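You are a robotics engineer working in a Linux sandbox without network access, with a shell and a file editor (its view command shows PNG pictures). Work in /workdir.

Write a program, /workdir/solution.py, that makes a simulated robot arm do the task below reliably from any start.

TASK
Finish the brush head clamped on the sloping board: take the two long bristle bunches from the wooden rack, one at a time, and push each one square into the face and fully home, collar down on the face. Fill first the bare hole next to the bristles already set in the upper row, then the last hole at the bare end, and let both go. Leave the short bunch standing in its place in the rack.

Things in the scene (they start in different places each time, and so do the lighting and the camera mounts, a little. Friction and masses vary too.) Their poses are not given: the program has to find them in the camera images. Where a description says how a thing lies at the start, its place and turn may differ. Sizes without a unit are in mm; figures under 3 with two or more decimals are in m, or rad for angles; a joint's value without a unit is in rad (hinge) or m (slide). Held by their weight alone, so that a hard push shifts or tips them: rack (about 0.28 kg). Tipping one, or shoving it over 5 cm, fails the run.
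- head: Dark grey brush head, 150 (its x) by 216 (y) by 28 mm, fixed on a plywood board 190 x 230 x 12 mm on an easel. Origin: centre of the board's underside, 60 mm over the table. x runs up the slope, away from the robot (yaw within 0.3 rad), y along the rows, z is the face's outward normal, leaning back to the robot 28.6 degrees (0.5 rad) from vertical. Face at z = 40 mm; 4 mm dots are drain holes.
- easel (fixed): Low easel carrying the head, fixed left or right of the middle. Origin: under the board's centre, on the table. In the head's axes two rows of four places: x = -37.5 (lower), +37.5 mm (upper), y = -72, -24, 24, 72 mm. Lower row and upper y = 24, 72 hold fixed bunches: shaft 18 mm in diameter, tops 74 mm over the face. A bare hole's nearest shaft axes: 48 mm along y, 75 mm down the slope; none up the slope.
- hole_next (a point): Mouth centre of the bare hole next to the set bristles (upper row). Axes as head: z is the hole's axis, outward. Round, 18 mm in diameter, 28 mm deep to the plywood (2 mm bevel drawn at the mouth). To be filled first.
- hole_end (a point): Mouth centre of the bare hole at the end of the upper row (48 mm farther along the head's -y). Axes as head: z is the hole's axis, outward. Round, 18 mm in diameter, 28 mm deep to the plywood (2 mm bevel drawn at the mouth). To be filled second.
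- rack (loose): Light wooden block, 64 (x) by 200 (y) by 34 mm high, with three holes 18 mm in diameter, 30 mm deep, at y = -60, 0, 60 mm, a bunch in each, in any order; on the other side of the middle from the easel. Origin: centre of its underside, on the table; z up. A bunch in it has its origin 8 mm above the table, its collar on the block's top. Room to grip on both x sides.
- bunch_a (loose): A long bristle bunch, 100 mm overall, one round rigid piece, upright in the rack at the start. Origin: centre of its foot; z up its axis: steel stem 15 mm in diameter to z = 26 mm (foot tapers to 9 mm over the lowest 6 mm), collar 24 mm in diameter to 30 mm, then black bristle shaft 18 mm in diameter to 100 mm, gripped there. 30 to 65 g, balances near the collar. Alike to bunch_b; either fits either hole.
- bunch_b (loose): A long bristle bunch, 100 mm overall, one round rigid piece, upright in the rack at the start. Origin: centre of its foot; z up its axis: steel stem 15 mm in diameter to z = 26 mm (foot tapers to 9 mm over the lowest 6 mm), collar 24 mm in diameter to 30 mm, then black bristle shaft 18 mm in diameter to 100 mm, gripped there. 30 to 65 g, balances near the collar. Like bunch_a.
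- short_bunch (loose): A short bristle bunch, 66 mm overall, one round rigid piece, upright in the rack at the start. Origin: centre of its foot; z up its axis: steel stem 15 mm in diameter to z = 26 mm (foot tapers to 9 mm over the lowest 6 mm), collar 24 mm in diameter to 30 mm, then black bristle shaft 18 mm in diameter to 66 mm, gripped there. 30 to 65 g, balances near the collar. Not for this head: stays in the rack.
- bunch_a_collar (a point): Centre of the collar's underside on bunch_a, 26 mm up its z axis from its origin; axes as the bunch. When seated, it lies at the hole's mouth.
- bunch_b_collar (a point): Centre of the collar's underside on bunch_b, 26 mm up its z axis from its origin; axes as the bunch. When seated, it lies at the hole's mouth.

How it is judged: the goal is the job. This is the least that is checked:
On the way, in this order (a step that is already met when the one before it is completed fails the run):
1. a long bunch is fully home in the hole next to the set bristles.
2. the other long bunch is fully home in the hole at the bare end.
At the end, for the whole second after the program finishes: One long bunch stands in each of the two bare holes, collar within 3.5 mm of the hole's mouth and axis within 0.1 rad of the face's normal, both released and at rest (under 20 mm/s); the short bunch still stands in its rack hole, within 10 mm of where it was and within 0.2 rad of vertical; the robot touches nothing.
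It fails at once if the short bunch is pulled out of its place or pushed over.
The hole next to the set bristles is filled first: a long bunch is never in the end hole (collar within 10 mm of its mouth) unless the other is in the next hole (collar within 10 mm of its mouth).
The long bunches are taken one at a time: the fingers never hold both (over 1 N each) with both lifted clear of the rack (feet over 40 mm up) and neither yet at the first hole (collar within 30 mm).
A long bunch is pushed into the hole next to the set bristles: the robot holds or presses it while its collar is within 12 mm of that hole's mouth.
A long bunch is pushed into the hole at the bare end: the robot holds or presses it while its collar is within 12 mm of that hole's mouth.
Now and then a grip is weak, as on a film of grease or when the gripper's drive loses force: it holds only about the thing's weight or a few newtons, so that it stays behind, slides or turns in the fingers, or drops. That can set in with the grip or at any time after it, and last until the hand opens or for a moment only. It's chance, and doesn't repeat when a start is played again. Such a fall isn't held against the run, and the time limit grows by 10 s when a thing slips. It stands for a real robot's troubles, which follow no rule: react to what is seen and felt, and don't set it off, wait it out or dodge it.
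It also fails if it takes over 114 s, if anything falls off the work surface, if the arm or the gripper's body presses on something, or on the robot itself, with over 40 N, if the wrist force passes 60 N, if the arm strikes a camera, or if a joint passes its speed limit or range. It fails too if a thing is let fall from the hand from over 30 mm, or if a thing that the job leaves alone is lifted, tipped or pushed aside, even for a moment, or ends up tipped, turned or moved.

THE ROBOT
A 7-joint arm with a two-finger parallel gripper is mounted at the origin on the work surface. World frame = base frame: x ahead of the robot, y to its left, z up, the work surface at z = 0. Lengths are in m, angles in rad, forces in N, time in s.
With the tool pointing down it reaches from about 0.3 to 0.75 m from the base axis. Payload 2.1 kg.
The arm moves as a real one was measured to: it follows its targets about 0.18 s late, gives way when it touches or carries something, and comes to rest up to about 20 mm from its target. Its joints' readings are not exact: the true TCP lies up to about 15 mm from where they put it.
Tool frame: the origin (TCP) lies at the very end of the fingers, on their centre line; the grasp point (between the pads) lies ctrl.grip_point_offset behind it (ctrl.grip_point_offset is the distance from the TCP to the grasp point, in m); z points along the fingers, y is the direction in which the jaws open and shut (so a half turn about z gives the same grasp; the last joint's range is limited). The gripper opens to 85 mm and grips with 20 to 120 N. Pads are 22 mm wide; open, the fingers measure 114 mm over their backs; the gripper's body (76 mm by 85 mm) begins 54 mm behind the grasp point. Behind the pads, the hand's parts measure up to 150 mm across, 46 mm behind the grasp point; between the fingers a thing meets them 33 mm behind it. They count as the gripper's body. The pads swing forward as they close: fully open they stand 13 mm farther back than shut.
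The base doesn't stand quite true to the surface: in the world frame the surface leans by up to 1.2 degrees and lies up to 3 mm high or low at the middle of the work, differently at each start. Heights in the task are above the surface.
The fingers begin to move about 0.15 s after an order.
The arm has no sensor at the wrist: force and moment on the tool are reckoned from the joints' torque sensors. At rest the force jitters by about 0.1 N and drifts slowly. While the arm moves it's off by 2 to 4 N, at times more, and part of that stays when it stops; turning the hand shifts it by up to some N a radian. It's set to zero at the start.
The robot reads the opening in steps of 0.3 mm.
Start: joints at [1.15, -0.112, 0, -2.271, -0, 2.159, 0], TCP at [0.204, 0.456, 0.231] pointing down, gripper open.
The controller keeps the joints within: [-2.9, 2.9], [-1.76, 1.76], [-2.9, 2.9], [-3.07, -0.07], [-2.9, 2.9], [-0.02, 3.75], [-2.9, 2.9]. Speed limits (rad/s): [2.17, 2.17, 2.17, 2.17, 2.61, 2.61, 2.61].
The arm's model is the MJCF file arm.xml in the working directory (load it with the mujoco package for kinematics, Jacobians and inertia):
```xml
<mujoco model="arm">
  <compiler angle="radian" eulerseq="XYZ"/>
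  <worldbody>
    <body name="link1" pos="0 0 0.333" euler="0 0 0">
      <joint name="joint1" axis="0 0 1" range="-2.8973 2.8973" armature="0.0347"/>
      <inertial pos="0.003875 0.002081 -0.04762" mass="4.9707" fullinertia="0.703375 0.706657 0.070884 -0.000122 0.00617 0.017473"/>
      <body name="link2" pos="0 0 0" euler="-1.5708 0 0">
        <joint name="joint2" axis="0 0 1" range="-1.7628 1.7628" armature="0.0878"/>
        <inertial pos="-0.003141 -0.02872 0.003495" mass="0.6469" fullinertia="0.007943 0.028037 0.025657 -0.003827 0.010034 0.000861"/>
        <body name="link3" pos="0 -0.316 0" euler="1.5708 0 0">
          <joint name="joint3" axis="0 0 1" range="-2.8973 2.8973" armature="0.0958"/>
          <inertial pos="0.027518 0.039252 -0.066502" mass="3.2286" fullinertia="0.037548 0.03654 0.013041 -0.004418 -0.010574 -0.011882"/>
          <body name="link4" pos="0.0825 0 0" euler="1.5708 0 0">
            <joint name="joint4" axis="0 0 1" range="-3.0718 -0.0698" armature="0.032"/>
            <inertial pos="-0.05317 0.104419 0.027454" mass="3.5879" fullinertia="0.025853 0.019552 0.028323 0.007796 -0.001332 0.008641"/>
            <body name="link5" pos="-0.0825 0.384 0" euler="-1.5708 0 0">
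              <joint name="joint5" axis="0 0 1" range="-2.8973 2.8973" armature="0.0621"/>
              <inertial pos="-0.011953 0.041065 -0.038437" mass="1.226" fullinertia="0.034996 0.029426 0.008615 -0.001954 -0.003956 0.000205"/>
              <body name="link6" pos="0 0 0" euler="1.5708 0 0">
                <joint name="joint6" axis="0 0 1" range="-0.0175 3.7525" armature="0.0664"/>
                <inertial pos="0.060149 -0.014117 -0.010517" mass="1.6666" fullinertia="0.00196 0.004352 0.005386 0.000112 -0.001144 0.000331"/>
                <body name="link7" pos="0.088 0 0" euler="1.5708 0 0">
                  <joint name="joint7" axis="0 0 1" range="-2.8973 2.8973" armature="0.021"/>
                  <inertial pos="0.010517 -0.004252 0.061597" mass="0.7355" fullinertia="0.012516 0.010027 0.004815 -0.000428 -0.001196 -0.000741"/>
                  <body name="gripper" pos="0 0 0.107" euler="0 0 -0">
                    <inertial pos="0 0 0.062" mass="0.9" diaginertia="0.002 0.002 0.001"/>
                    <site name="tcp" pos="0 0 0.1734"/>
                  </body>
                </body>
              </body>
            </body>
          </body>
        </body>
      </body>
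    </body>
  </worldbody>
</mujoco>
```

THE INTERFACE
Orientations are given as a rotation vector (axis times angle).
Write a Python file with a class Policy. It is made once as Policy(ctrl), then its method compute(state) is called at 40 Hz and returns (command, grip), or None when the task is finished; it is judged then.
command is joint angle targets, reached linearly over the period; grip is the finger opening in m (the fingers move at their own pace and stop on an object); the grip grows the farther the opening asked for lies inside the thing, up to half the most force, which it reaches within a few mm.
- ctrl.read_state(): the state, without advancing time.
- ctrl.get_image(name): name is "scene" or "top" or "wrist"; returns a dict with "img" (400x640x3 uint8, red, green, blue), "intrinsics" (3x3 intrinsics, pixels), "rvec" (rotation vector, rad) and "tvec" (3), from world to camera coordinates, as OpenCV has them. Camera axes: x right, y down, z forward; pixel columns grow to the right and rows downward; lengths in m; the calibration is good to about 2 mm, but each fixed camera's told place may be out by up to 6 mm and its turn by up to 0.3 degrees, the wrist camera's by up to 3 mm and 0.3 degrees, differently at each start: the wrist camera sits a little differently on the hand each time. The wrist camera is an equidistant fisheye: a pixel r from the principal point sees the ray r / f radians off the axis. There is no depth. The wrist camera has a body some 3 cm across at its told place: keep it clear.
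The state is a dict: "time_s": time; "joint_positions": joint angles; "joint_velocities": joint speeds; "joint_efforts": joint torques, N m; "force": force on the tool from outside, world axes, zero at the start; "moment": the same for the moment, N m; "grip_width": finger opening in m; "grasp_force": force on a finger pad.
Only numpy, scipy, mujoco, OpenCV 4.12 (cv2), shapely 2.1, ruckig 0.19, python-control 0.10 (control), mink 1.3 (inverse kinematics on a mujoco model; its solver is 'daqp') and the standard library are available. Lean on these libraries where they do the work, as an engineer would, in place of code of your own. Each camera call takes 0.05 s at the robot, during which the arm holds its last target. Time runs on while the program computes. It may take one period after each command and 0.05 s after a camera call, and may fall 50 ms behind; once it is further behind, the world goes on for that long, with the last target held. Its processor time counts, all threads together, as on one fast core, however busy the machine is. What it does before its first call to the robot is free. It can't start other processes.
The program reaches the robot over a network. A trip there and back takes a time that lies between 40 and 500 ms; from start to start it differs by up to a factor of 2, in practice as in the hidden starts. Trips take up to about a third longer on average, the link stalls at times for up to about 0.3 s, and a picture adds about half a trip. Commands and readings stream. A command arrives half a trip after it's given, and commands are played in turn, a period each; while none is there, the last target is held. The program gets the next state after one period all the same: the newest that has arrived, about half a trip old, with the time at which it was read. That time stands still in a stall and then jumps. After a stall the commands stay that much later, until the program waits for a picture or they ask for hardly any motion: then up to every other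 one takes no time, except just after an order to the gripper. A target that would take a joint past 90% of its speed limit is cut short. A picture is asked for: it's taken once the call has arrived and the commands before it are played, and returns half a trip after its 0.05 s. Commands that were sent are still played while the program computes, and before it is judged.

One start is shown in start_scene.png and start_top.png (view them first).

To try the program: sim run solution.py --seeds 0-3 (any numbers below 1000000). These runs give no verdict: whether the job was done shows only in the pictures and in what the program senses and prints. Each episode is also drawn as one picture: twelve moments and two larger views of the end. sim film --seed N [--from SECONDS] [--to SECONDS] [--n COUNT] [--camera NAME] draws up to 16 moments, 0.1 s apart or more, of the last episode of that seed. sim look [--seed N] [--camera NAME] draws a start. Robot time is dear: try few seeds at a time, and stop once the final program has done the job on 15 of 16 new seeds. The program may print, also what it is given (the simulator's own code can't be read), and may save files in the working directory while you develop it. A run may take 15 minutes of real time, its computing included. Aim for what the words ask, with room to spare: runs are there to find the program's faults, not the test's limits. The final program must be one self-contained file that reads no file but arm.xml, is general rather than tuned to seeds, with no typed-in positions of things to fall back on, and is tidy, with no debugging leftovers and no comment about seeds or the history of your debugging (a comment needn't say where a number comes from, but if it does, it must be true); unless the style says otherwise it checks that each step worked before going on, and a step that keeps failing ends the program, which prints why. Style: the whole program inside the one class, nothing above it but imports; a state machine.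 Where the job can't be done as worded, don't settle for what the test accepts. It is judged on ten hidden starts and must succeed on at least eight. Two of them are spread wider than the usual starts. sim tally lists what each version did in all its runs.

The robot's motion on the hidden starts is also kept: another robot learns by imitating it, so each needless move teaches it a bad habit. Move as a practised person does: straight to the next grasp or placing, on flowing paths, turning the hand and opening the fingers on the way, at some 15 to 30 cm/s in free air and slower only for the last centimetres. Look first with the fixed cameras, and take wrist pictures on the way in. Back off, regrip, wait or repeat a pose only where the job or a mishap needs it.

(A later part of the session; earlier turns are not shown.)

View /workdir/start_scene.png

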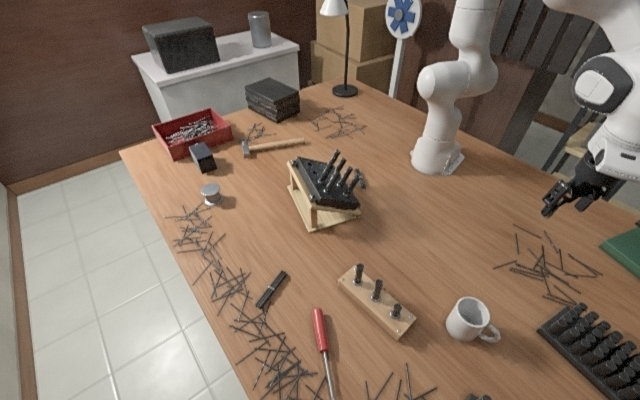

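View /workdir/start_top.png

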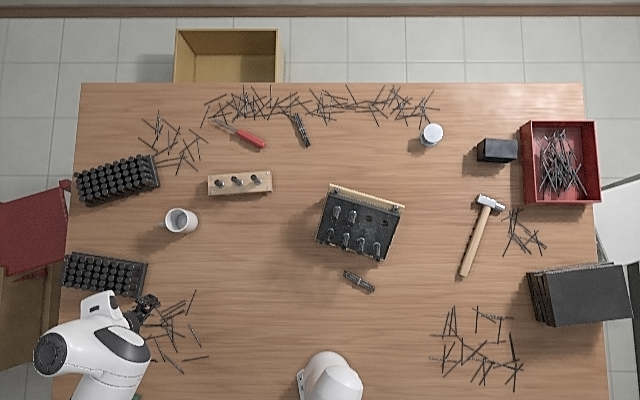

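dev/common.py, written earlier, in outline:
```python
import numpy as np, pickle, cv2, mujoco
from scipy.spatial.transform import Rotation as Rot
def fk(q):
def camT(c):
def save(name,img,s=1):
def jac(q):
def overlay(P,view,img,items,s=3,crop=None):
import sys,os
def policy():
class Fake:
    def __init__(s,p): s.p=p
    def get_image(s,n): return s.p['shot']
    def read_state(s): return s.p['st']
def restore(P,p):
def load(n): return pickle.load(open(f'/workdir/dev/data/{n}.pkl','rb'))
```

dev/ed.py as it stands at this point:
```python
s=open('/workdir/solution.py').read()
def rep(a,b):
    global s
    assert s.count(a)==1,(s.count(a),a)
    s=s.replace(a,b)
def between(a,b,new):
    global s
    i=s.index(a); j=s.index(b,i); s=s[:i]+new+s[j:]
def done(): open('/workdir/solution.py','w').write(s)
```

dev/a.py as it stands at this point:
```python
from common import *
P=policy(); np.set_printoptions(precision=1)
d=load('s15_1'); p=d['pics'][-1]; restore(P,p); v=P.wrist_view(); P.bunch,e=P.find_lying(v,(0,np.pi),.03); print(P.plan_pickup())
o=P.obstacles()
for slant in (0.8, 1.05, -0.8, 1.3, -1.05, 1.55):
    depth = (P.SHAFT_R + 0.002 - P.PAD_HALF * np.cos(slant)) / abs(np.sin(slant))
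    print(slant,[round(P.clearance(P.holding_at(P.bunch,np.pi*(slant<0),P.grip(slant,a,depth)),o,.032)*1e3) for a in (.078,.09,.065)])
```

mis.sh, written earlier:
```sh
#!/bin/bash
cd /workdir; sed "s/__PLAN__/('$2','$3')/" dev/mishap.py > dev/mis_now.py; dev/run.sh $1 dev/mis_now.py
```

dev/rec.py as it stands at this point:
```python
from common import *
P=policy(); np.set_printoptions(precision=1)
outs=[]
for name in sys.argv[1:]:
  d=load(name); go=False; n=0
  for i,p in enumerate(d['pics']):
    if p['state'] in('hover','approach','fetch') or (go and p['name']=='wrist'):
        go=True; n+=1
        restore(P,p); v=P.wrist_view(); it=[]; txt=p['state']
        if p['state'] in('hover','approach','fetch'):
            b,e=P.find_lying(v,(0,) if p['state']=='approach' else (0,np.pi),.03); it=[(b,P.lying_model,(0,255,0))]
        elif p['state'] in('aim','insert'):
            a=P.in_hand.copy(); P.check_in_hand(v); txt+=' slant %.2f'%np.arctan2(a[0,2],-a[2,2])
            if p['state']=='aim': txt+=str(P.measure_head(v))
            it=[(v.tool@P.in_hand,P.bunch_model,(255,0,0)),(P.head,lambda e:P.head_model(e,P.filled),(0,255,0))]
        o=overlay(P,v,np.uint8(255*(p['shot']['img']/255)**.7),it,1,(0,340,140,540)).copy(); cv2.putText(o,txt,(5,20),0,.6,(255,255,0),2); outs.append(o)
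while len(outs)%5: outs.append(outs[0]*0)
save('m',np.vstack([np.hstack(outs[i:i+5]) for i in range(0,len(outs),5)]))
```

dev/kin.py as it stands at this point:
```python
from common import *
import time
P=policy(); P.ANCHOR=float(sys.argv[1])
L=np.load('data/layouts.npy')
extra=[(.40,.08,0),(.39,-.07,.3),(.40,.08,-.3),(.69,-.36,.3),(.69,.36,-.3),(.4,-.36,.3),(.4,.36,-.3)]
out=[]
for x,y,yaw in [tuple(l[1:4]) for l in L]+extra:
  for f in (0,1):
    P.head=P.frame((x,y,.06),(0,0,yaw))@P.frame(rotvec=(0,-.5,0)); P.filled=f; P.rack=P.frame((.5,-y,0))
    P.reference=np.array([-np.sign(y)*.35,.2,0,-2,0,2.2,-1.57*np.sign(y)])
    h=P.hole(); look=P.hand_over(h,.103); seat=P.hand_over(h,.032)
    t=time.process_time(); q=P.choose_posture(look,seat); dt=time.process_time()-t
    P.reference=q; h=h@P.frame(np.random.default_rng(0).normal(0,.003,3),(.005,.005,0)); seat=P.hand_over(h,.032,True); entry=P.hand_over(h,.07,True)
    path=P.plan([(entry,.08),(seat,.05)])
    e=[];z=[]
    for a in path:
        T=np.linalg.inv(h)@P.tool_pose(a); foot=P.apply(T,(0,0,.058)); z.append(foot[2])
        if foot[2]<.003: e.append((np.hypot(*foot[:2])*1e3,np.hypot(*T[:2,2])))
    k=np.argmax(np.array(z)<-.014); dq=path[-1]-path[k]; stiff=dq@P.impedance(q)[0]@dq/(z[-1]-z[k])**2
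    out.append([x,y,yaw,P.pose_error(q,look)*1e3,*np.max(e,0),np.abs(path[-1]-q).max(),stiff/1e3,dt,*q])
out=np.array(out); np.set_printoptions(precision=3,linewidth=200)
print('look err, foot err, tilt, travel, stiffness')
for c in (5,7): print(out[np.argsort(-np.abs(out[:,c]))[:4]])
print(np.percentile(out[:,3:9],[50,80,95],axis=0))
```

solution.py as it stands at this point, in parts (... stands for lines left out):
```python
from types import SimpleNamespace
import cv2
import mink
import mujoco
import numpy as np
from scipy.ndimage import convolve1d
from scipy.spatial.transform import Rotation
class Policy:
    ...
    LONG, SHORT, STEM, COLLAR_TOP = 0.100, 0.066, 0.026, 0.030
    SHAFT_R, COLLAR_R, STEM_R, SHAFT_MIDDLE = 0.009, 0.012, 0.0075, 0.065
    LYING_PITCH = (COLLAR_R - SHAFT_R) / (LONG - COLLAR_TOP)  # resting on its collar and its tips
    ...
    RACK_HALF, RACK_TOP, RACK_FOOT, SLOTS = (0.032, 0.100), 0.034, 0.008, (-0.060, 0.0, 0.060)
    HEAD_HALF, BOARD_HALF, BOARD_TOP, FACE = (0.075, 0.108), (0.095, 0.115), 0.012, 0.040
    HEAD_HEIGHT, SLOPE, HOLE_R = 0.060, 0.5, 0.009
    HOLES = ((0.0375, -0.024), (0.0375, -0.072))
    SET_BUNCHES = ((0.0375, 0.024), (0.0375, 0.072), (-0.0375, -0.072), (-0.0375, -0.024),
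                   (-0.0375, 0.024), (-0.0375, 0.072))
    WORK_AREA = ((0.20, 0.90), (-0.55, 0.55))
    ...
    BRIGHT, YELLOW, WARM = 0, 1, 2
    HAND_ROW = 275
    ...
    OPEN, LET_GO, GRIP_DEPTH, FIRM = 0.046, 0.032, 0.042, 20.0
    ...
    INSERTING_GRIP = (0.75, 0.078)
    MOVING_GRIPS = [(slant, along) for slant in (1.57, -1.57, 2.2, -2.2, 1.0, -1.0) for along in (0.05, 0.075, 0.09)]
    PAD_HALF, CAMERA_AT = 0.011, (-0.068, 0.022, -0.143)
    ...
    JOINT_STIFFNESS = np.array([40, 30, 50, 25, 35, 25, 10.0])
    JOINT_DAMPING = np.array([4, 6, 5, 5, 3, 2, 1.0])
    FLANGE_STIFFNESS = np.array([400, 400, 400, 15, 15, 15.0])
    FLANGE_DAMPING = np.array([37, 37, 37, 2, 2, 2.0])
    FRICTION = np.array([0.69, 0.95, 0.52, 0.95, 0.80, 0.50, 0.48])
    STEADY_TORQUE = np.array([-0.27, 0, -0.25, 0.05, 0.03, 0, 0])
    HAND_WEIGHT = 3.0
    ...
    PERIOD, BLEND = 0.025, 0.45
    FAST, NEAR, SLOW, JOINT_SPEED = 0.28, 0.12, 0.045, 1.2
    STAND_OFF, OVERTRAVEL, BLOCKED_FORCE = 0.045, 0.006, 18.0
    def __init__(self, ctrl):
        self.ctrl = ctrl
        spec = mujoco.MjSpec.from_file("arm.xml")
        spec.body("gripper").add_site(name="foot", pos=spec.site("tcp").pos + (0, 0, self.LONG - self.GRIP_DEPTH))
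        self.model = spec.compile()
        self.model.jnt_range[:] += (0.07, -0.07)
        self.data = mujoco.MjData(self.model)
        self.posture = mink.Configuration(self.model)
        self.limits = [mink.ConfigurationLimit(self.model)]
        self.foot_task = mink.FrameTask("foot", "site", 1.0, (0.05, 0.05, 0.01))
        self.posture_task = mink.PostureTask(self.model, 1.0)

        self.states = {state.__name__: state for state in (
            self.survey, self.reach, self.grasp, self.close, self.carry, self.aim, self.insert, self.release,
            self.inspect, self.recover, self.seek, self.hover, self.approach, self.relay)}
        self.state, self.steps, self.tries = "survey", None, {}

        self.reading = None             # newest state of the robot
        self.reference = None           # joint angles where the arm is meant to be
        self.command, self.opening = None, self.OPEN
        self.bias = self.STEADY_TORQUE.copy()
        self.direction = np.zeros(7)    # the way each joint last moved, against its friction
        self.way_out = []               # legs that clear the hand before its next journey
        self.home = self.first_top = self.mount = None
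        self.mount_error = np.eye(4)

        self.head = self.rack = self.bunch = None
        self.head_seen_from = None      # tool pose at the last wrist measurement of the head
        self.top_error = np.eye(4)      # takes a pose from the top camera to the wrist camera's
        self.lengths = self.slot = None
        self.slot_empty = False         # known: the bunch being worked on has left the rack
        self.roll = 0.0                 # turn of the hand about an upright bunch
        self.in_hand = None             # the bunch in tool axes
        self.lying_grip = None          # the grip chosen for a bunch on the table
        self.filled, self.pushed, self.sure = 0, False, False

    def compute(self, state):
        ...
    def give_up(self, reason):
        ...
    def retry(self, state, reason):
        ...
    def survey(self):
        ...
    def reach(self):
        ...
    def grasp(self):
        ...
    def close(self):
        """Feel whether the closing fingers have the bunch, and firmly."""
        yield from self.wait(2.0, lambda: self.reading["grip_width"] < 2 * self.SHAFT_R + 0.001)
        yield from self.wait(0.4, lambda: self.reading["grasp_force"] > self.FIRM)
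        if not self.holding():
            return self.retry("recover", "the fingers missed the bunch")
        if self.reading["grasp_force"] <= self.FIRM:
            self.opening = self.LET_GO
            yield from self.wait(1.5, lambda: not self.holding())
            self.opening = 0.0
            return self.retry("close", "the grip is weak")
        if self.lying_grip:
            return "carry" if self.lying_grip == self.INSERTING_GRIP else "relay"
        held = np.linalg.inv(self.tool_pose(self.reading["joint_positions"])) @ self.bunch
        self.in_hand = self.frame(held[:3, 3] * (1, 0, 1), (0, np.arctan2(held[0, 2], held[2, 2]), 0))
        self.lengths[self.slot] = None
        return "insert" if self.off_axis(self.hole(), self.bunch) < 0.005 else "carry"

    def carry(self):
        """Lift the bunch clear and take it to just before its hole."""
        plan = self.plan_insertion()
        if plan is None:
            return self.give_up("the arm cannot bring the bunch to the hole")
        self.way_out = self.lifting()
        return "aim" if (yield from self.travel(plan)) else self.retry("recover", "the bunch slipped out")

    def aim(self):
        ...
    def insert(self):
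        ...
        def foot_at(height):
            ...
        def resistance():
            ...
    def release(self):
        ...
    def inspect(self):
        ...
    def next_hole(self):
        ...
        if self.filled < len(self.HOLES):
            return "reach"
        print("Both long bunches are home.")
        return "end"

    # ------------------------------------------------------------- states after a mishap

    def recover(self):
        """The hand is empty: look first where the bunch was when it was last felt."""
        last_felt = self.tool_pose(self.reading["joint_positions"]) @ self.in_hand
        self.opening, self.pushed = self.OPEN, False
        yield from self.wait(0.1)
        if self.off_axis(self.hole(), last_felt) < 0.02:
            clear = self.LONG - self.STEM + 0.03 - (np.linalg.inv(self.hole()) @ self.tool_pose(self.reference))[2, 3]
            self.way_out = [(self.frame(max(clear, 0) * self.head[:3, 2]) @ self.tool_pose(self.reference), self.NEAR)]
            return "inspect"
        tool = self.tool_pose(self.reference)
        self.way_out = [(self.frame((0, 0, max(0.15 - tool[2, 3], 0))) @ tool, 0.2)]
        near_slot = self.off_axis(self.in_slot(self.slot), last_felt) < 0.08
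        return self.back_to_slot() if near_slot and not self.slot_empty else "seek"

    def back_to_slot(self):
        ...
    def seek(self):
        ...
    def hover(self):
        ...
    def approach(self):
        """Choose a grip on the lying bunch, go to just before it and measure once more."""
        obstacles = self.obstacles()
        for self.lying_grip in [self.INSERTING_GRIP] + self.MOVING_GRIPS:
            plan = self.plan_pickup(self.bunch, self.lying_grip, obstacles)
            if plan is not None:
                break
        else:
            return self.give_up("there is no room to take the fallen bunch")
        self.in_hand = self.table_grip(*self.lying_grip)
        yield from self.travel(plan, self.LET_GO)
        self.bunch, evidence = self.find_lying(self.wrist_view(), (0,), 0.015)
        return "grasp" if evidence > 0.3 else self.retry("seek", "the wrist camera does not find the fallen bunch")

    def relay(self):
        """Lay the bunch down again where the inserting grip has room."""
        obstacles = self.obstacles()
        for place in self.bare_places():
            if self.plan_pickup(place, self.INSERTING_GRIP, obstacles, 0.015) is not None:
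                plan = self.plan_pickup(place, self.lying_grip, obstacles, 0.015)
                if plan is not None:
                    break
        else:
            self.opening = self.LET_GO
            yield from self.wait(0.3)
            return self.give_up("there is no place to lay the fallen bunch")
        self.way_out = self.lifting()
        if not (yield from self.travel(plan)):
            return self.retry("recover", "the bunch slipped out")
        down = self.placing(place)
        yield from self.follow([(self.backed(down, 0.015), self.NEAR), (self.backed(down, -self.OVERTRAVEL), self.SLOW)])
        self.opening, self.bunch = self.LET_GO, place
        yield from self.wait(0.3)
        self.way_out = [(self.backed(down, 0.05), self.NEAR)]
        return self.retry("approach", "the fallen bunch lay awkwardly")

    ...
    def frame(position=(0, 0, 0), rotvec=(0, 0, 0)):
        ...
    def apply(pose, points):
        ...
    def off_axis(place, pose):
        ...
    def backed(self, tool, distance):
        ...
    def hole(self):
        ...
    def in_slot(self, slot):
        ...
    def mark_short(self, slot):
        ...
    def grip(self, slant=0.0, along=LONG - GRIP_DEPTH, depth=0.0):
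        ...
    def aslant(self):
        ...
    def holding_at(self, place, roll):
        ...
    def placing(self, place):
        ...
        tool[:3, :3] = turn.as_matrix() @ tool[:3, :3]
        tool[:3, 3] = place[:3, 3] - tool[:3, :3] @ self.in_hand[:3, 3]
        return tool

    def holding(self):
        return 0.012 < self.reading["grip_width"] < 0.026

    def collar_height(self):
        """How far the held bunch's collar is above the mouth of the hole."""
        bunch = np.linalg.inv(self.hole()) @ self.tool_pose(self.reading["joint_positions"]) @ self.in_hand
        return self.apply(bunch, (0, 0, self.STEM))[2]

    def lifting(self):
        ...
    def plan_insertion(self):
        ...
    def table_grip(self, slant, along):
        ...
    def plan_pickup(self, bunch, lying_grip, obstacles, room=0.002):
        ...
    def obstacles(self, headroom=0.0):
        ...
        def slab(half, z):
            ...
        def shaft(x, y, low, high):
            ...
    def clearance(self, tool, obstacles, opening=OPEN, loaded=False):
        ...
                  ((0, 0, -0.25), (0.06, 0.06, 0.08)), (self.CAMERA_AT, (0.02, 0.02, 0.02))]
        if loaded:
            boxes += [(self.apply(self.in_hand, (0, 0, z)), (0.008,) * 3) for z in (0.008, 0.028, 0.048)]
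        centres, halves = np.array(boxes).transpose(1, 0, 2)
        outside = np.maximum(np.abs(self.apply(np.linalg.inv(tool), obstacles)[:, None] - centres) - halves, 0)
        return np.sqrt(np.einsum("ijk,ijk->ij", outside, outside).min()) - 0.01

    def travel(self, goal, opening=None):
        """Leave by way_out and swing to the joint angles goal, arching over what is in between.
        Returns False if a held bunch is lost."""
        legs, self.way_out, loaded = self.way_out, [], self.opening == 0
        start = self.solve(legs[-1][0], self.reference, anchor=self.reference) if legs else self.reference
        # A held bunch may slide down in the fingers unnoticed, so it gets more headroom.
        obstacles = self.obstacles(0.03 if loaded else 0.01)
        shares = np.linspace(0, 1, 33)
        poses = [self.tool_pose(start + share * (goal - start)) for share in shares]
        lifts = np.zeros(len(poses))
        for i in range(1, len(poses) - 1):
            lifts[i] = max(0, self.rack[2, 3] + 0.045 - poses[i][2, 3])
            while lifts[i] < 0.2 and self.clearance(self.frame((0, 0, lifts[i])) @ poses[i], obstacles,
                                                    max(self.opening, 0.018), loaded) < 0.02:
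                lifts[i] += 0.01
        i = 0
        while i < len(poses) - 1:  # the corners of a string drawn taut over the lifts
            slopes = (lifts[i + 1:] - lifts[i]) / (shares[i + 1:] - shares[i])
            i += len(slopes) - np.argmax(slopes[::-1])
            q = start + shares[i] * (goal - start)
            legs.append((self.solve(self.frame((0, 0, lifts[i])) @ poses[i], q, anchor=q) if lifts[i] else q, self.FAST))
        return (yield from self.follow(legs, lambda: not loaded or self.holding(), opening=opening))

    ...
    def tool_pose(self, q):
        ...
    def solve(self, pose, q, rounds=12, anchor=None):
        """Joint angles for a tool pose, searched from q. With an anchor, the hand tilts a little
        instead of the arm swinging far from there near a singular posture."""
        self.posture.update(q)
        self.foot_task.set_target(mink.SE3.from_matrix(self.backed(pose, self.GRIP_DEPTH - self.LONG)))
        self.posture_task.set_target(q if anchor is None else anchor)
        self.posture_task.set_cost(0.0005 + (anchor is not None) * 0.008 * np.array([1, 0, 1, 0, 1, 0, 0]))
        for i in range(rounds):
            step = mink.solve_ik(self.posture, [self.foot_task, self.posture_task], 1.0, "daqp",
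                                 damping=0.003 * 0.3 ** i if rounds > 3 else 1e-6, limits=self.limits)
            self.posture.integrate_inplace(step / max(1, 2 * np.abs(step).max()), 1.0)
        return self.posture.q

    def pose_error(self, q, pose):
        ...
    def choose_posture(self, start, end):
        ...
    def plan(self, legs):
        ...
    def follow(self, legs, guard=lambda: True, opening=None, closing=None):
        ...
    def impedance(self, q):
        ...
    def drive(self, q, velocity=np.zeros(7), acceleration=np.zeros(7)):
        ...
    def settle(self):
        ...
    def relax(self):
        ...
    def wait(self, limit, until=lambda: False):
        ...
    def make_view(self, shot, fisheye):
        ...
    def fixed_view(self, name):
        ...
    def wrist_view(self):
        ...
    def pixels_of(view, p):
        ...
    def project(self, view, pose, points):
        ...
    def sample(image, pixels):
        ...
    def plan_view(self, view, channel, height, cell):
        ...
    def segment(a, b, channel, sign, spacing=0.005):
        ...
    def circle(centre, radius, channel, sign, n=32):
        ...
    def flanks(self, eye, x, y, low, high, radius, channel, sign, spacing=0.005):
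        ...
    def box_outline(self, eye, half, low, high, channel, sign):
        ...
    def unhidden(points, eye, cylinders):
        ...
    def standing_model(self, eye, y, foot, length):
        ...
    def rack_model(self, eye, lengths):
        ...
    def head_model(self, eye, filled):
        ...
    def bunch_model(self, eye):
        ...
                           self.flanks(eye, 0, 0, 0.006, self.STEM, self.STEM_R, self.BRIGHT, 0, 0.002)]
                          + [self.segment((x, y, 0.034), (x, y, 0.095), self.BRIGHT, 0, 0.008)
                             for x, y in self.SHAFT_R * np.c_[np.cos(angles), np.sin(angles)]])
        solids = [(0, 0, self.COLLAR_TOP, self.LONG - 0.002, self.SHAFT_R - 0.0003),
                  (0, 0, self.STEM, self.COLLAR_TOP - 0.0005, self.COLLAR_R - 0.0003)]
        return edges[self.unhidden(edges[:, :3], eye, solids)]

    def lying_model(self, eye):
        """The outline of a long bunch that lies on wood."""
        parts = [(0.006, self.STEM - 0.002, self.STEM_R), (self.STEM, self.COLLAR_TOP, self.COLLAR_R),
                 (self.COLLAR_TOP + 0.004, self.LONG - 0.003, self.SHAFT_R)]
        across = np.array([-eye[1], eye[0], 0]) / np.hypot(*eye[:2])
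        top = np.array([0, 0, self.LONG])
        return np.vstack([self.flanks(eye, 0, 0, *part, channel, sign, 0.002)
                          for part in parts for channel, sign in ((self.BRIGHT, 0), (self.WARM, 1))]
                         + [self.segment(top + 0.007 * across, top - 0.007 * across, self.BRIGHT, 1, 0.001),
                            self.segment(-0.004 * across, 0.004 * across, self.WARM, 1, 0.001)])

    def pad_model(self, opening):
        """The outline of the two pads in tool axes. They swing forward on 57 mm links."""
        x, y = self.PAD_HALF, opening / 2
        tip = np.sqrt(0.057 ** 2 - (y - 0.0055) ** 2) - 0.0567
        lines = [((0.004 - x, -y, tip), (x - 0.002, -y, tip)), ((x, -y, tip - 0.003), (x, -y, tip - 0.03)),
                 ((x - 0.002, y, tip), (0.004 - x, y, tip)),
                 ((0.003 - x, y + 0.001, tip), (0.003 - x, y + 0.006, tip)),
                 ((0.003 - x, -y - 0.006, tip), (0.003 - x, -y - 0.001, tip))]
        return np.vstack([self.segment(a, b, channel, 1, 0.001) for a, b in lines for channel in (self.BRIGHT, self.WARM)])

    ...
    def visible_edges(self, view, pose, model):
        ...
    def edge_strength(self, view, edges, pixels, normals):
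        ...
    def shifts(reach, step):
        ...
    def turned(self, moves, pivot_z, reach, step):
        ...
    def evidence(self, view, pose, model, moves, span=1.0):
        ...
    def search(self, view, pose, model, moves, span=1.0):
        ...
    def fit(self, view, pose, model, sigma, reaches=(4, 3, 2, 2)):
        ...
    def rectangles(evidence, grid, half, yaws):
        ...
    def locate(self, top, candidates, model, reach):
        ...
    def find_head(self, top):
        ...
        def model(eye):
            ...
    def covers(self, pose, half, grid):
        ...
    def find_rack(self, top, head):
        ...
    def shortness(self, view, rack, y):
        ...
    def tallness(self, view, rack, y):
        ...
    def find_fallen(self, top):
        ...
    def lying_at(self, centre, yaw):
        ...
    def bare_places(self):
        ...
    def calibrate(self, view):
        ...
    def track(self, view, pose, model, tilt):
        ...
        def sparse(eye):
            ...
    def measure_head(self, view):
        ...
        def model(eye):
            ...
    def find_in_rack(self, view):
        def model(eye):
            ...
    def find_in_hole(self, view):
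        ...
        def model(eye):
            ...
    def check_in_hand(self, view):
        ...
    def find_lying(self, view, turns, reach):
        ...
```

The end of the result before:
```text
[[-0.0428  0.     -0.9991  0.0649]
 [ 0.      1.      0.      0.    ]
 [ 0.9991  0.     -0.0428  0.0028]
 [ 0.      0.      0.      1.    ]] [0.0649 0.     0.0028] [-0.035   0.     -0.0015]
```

```bash
cd /workdir/dev; ./mis.sh 18-20 none table
```

```text
seed 18: ran (54.58 s, 0.86 s of it while the program computed)
  peaks (forces smoothed over 0.04 s; joint_speed as a share of its limit): {'wrist_N': 22.39, 'joint_speed': 0.47}
  printed:
    log /workdir/dev/data/run_478075689.pkl
    forced table
    Trying again: the bunch slipped out.
    Trying again: the fallen bunch lay awkwardly.
    Both long bunches are home.
    reach@0.0 grasp@4.2 close@6.3 carry@7.1 insert@9.2 release@11.8 inspect@12.9 reach@13.8 grasp@16.5 close@18.4 carry@19.1 recover@21.3 seek@21.4 hover@23.6 approach@27.1 grasp@31.1 close@33.8 relay@34.5 approach@39.0 grasp@40.7 close@43.3 carry@43.9 insert@47.7 release@50.3 inspect@51.4
    rackev=0.79 h=5.7 holeev=(0.61, 6) rackev=0.84 lying=0.67 lying=0.67 lying=0.5 h=-2.4 holeev=(0.58, 0)
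    WEAK force 0.0
seed 19: ran (30.88 s, 0.56 s of it while the program computed)
  peaks (forces smoothed over 0.04 s; joint_speed as a share of its limit): {'wrist_N': 10.64, 'joint_speed': 0.47}
  printed:
    log /workdir/dev/data/run_2189491679.pkl
    forced table
    Trying again: the bunch slipped out.
    Both long bunches are home.
    reach@0.0 grasp@3.8 close@5.7 carry@6.2 insert@8.5 release@10.9 reach@11.8 grasp@14.5 close@16.2 carry@17.0 recover@18.4 reach@18.6 grasp@19.7 close@21.4 carry@22.0 insert@24.5 release@27.0 inspect@27.8
    rackev=0.77 h=-1.2 rackev=0.77 rackev=0.74 h=-1.7 holeev=(0.68, 0)
    WEAK force 0.0
seed 20: ran (53.32 s, 1.39 s of it while the program computed)
  peaks (forces smoothed over 0.04 s; joint_speed as a share of its limit): {'wrist_N': 22.01, 'joint_speed': 0.55}
  printed:
    log /workdir/dev/data/run_1224897683.pkl
    forced table
    Trying again: the bunch slipped out.
    Trying again: the bunch did not enter the hole.
    Trying again: the bunch did not enter the hole.
    Trying again: the bunch did not enter the hole.
    Stopped: the bunch did not enter the hole.
    reach@0.0 grasp@4.8 close@6.4 carry@7.2 insert@9.9 release@12.5 reach@13.3 grasp@16.2 close@17.9 carry@18.5 recover@20.6 seek@20.7 hover@23.3 approach@27.4 grasp@29.5 close@32.1 carry@32.6 insert@35.2
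    rackev=0.7 h=0.2 rackev=0.82 lying=0.55 lying=0.49 inhand=[-4.6, -1.0, 6.6, 0.01] h=23.6 h=24.0 h=23.8 inhand=[-5.5, -2.0, -5.7, 0.07] h=24.3
    WEAK force 0.0
seed 18 drawn, picture: /workdir/pics/film_29_18.png
seed 19 drawn, picture: /workdir/pics/film_29_19.png
seed 20 drawn, picture: /workdir/pics/film_29_20.png
3 run
-> s18_1.pkl
-> s19_1.pkl
-> s20_0.pkl
```

```bash
cd /workdir/dev; python - <<'E'
from common import *
d=load('s19_1'); log=d['log']
for l in log:
    if 16.8<l[0]['time_s']<18.7: print('%.2f %.1f %.1f z%.3f'%(l[0]['time_s'],l[0]['grasp_force'],l[0]['grip_width']*1e3,fk(l[0]['joint_positions'])[2,3]),end=' | ')
E
sed -i 's/it,1,(0,340,140,540))/it,2,(0,300,200,450))/; s/len(outs)%5/len(outs)%4/; s/outs\[i:i+5\]) for i in range(0,len(outs),5)/outs[i:i+4]) for i in range(0,len(outs),4)/' rec.py; python rec.py s20_0
```

View /workdir/dev/m.png

```text
16.82 0.0 41.3 z0.068 | 16.90 0.0 28.9 z0.068 | 16.93 0.0 25.1 z0.068 | 16.95 0.0 21.4 z0.068 | 16.96 0.0 20.2 z0.068 | 16.96 0.0 20.2 z0.068 | 16.98 3.3 17.6 z0.068 | 17.00 58.4 16.5 z0.068 | 17.02 58.8 16.5 z0.068 | 17.05 58.5 16.5 z0.068 | 17.07 58.6 16.5 z0.068 | 17.13 58.5 16.5 z0.068 | 17.16 58.5 16.5 z0.068 | 17.18 58.5 16.5 z0.068 | 17.23 30.7 17.1 z0.068 | 17.26 13.4 17.6 z0.068 | 17.28 5.9 17.9 z0.068 | 17.31 3.2 17.9 z0.068 | 17.34 2.1 17.9 z0.068 | 17.37 2.1 17.9 z0.068 | 17.37 2.1 17.9 z0.068 | 17.37 2.1 17.9 z0.068 | 17.37 2.1 17.9 z0.068 | 17.46 1.9 17.9 z0.068 | 17.48 1.9 17.9 z0.068 | 17.50 1.9 17.9 z0.068 | 17.52 1.9 17.9 z0.068 | 17.55 1.9 17.9 z0.068 | 17.57 1.9 17.9 z0.068 | 17.61 1.9 17.9 z0.068 | 17.63 1.9 17.9 z0.068 | 17.66 1.9 17.9 z0.069 | 17.68 1.9 17.9 z0.070 | 17.70 1.9 17.9 z0.070 | 17.70 1.9 17.9 z0.070 | 17.70 1.9 17.9 z0.070 | 17.73 1.9 17.9 z0.071 | 17.75 1.9 17.9 z0.073 | 17.77 1.9 17.9 z0.075 | 17.80 1.8 17.9 z0.077 | 17.82 1.7 17.9 z0.080 | 17.91 1.2 17.9 z0.091 | 17.93 1.0 17.9 z0.095 | 17.95 1.0 17.9 z0.098 | 17.95 1.0 17.9 z0.098 | 17.95 1.0 17.9 z0.098 |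 17.95 1.0 17.9 z0.098 | 17.97 1.2 17.9 z0.101 | 17.99 1.6 17.6 z0.107 | 18.02 1.6 17.3 z0.112 | 18.04 0.0 14.2 z0.118 | 18.07 0.0 10.1 z0.124 | 18.18 0.0 0.0 z0.148 | 18.20 0.0 0.0 z0.150 | 18.20 0.0 0.0 z0.150 | 18.20 0.0 0.0 z0.150 | 18.20 0.0 0.0 z0.150 | 18.23 0.0 0.0 z0.154 | 18.25 0.0 0.0 z0.156 | 18.27 0.0 0.0 z0.158 | 18.30 0.0 0.0 z0.159 | 18.32 0.0 0.0 z0.160 | 18.34 0.0 0.0 z0.161 | 18.37 0.0 0.0 z0.162 | 18.39 0.0 0.0 z0.162 | 18.42 0.0 0.0 z0.163 | 18.44 0.0 0.0 z0.164 | 18.53 0.0 2.3 z0.166 | 18.56 0.0 5.8 z0.167 | 18.61 0.0 13.3 z0.168 | 18.63 0.0 17.1 z0.169 | 18.66 0.0 20.8 z0.170 | 18.68 0.0 24.0 z0.171 |
```

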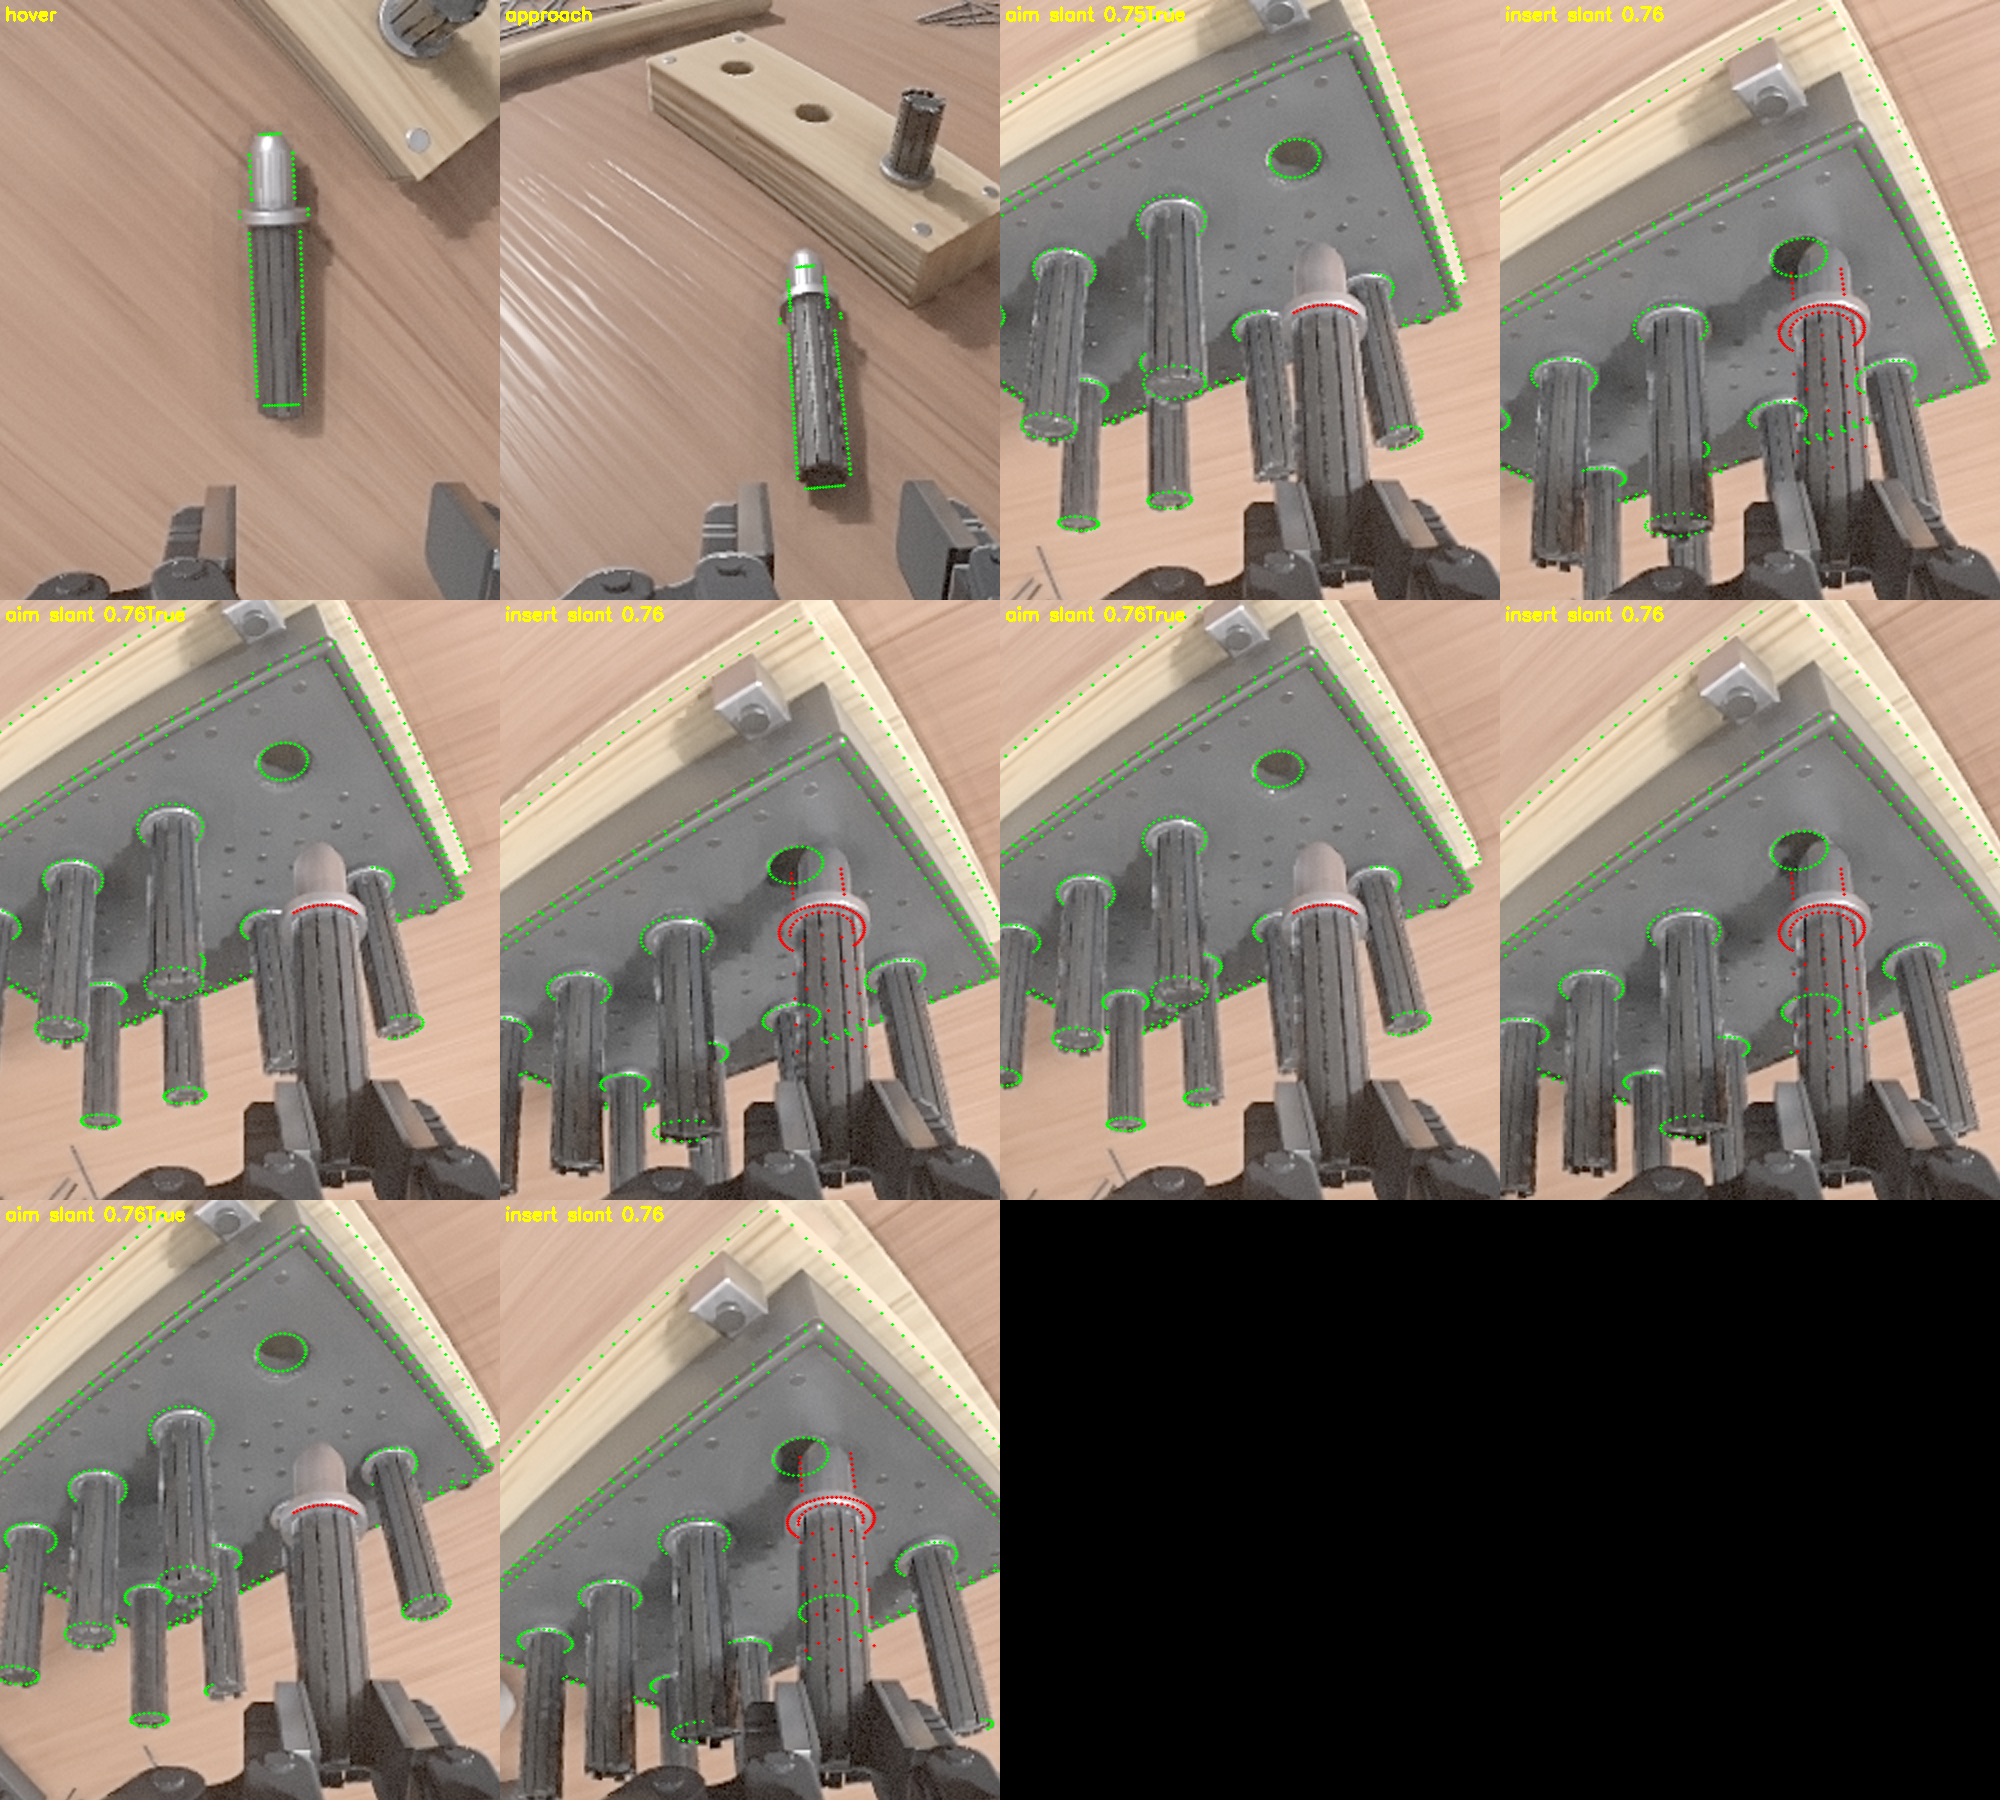

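```bash
cd /workdir/dev; python - <<'E'
from ed import *
rep('''add_site(name="foot", pos=spec.site("tcp").pos + (0, 0, self.LONG - self.GRIP_DEPTH))''','''add_site(name="foot", pos=(0, 0, 0.2), quat=(0, 0, 1, 0))  # set by solve''')
between('''        """Joint angles for a tool pose, searched from q.''',"        self.posture_task.set_target",'''        """Joint angles for a tool pose, searched from q. The bunch's foot comes first, then its
        axis, then the turn about that. With an anchor, the axis tilts a little instead of the arm
        swinging far from there near a singular posture."""
        foot = self.model.site("foot")
        foot.pos = self.model.site("tcp").pos + self.in_hand[:3, 3]
        mujoco.mju_mat2Quat(foot.quat, self.in_hand[:3, :3].ravel())
        self.posture.update(q)
        self.foot_task.set_target(mink.SE3.from_matrix(pose @ self.in_hand))
''')
rep("self.in_hand = None             # the bunch in tool axes","self.in_hand = self.grip()      # the bunch in tool axes, as it is or is about to be held")
between("        if self.reading[\"grasp_force\"] <= self.FIRM:","        if self.lying_grip:\n",'''        if not self.firm():
            return self.retry("regrip", "the grip is weak")
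''')
rep('''lambda: self.reading["grasp_force"] > self.FIRM)''',"self.firm)")
rep('''    def collar_height(self):''','''    def firm(self):
        return self.reading["grasp_force"] > self.FIRM

    def collar_height(self):''')
rep('''        self.way_out = self.lifting()
        return "aim" if (yield from self.travel(plan)) else self.retry("recover", "the bunch slipped out")
''','''        self.way_out, low = self.lifting(), self.tool_pose(self.reference)[2, 3]

        def going_well():
            # A grip that weakens while the stem is still in the rack is better taken again.
            return self.holding() and (self.firm() or self.tool_pose(self.reference)[2, 3] > low + 0.016)

        if (yield from self.travel(plan, guard=going_well)):
            return "aim"
        return self.retry("regrip", "the grip is weak") if self.holding() else self.retry("recover", "the bunch slipped out")
''')
rep('''    def recover(self):''','''    def regrip(self):
        """Set the bunch down where it was, and close the fingers on it afresh."""
        yield from self.follow([(self.placing(self.bunch), self.NEAR)])
        self.opening = self.LET_GO
        yield from self.wait(1.5, lambda: self.reading["grip_width"] > 0.026)
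        self.opening = 0.0
        return "close"

    def recover(self):''')
rep("self.inspect, self.recover,","self.inspect, self.regrip, self.recover,")
rep("    def travel(self, goal, opening=None):","    def travel(self, goal, opening=None, guard=lambda: True):")
rep("        Returns False if a held bunch is lost.\"\"\"","        Returns False if guard stops the move.\"\"\"")
rep("lambda: not loaded or self.holding(), opening=opening))","guard, opening))")
rep("        if not (yield from self.travel(plan)):","        if not (yield from self.travel(plan, guard=self.holding)):")
between("    def lying_model(","    def pad_model",'''    def lying_model(self, eye):
        """A long bunch that lies on wood, which also shows its outline."""
        parts = [(0.006, self.STEM - 0.002, self.STEM_R), (self.STEM, self.COLLAR_TOP, self.COLLAR_R),
                 (self.COLLAR_TOP + 0.004, self.LONG - 0.003, self.SHAFT_R)]
        return np.vstack([self.flanks(eye, 0, 0, *part, channel, sign, 0.003) for part in parts
                          for channel, sign in ((self.BRIGHT, 0), (self.WARM, 1))] + [self.bunch_model(eye)])

''')
rep('''        for self.lying_grip in [self.INSERTING_GRIP] + self.MOVING_GRIPS:
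            plan = self.plan_pickup(self.bunch, self.lying_grip, obstacles)
''','''        for lying_grip in [self.INSERTING_GRIP] + self.MOVING_GRIPS:
            plan = self.plan_pickup(self.bunch, lying_grip, obstacles)
''')
rep("        self.in_hand = self.table_grip(*self.lying_grip)\n","        self.in_hand, self.lying_grip = self.table_grip(*lying_grip), lying_grip\n")
done()
E
cat > a.py <<'E'
from common import *
P=policy(); np.set_printoptions(precision=1)
outs=[]
for name in ('s15_1','s17_0','s18_0','s19_0','s18_1','s20_0'):
  d=load(name)
  for i,p in enumerate(d['pics']):
    if p['state'] in('fetch','hover','approach'):
        restore(P,p); v=P.wrist_view()
        if p['state']=='fetch' and d['pics'][i-1]['name']=='top': P.bunch=P.bunch@P.frame((0,0,-.015))
        es=[P.find_lying(v,(t,),.03) for t in (0,np.pi)]; b,e=max(es,key=lambda x:x[1]); print(name,p['state'],[round(float(x[1]),2) for x in es])
        outs.append(overlay(P,v,p['shot']['img'],[(b,P.lying_model,(0,255,0))],2,(50,310,290,400)))
while len(outs)%8: outs.append(outs[0]*0)
save('m',np.vstack([np.hstack(outs[i:i+8]) for i in range(0,len(outs),8)]))
E
python a.py; sed -i 's/look=P.hand_over(h,.103); seat=P.hand_over(h,.032)/P.roll=-np.pi\/2*np.sign(y); look=P.holding_at(h@P.frame((0,0,.045)),P.roll); seat=P.holding_at(h@P.frame((0,0,-.026)),P.roll)/; s/q=P.choose_posture(look,seat)/q=P.choose_posture(look,seat)[1]/; s/seat=P.hand_over(h,.032,True); entry=P.hand_over(h,.07,True)/seat=P.placing(h@P.frame((0,0,-.026))); entry=P.placing(h@P.frame((0,0,.012)))/; s/; P.ANCHOR=float(sys.argv\[1\])//' kin.py; OMP_NUM_THREADS=1 python kin.py
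```

View /workdir/dev/m.png

```text
s15_1 fetch [0.47, 0.32]
s17_0 fetch [0.62, 0.36]
s17_0 fetch [0.57, 0.61]
s18_0 fetch [0.51, 0.7]
s18_0 fetch [0.63, 0.55]
s19_0 fetch [0.53, 0.61]
s19_0 fetch [0.36, 0.53]
s19_0 fetch [0.53, 0.36]
s19_0 fetch [0.58, 0.54]
s18_1 hover [0.28, 0.66]
s18_1 approach [0.61, 0.58]
s18_1 approach [0.46, 0.35]
s20_0 hover [0.44, 0.55]
s20_0 approach [0.49, 0.31]
look err, foot err, tilt, travel, stiffness
[[ 0.4    0.08  -0.3    9.748  0.671  0.048  0.77  12.855  0.009 -0.77  -1.692  1.187 -3.002  1.332  1.832 -1.91 ]
 [ 0.4    0.08   0.    13.329  0.794  0.042  0.568  5.072  0.009 -0.603 -1.02   0.807 -3.002  1.047  2.372 -2.243]
 [ 0.4    0.08   0.    10.08   0.521  0.029  0.595  4.977  0.009 -0.481 -1.062  0.899 -3.002  1.062  2.395 -2.06 ]
 [ 0.441  0.045  0.271  4.931  0.178  0.027  0.321  1.795  0.012 -0.17  -0.544  0.106 -2.933  0.764  2.808 -2.589]]
[[ 0.4    0.08  -0.3    9.748  0.671  0.048  0.77  12.855  0.009 -0.77  -1.692  1.187 -3.002  1.332  1.832 -1.91 ]
 [ 0.4    0.08   0.    13.329  0.794  0.042  0.568  5.072  0.009 -0.603 -1.02   0.807 -3.002  1.047  2.372 -2.243]
 [ 0.4    0.08   0.    10.08   0.521  0.029  0.595  4.977  0.009 -0.481 -1.062  0.899 -3.002  1.062  2.395 -2.06 ]
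 [ 0.43   0.127 -0.235  4.527  0.214  0.011  0.446  3.277  0.01  -0.328 -0.889  0.842 -3.002  0.704  2.634 -1.486]]
[[1.765 0.068 0.007 0.221 0.881 0.011]
 [3.126 0.118 0.015 0.283 1.286 0.013]
 [4.817 0.176 0.021 0.362 2.183 0.016]]
```

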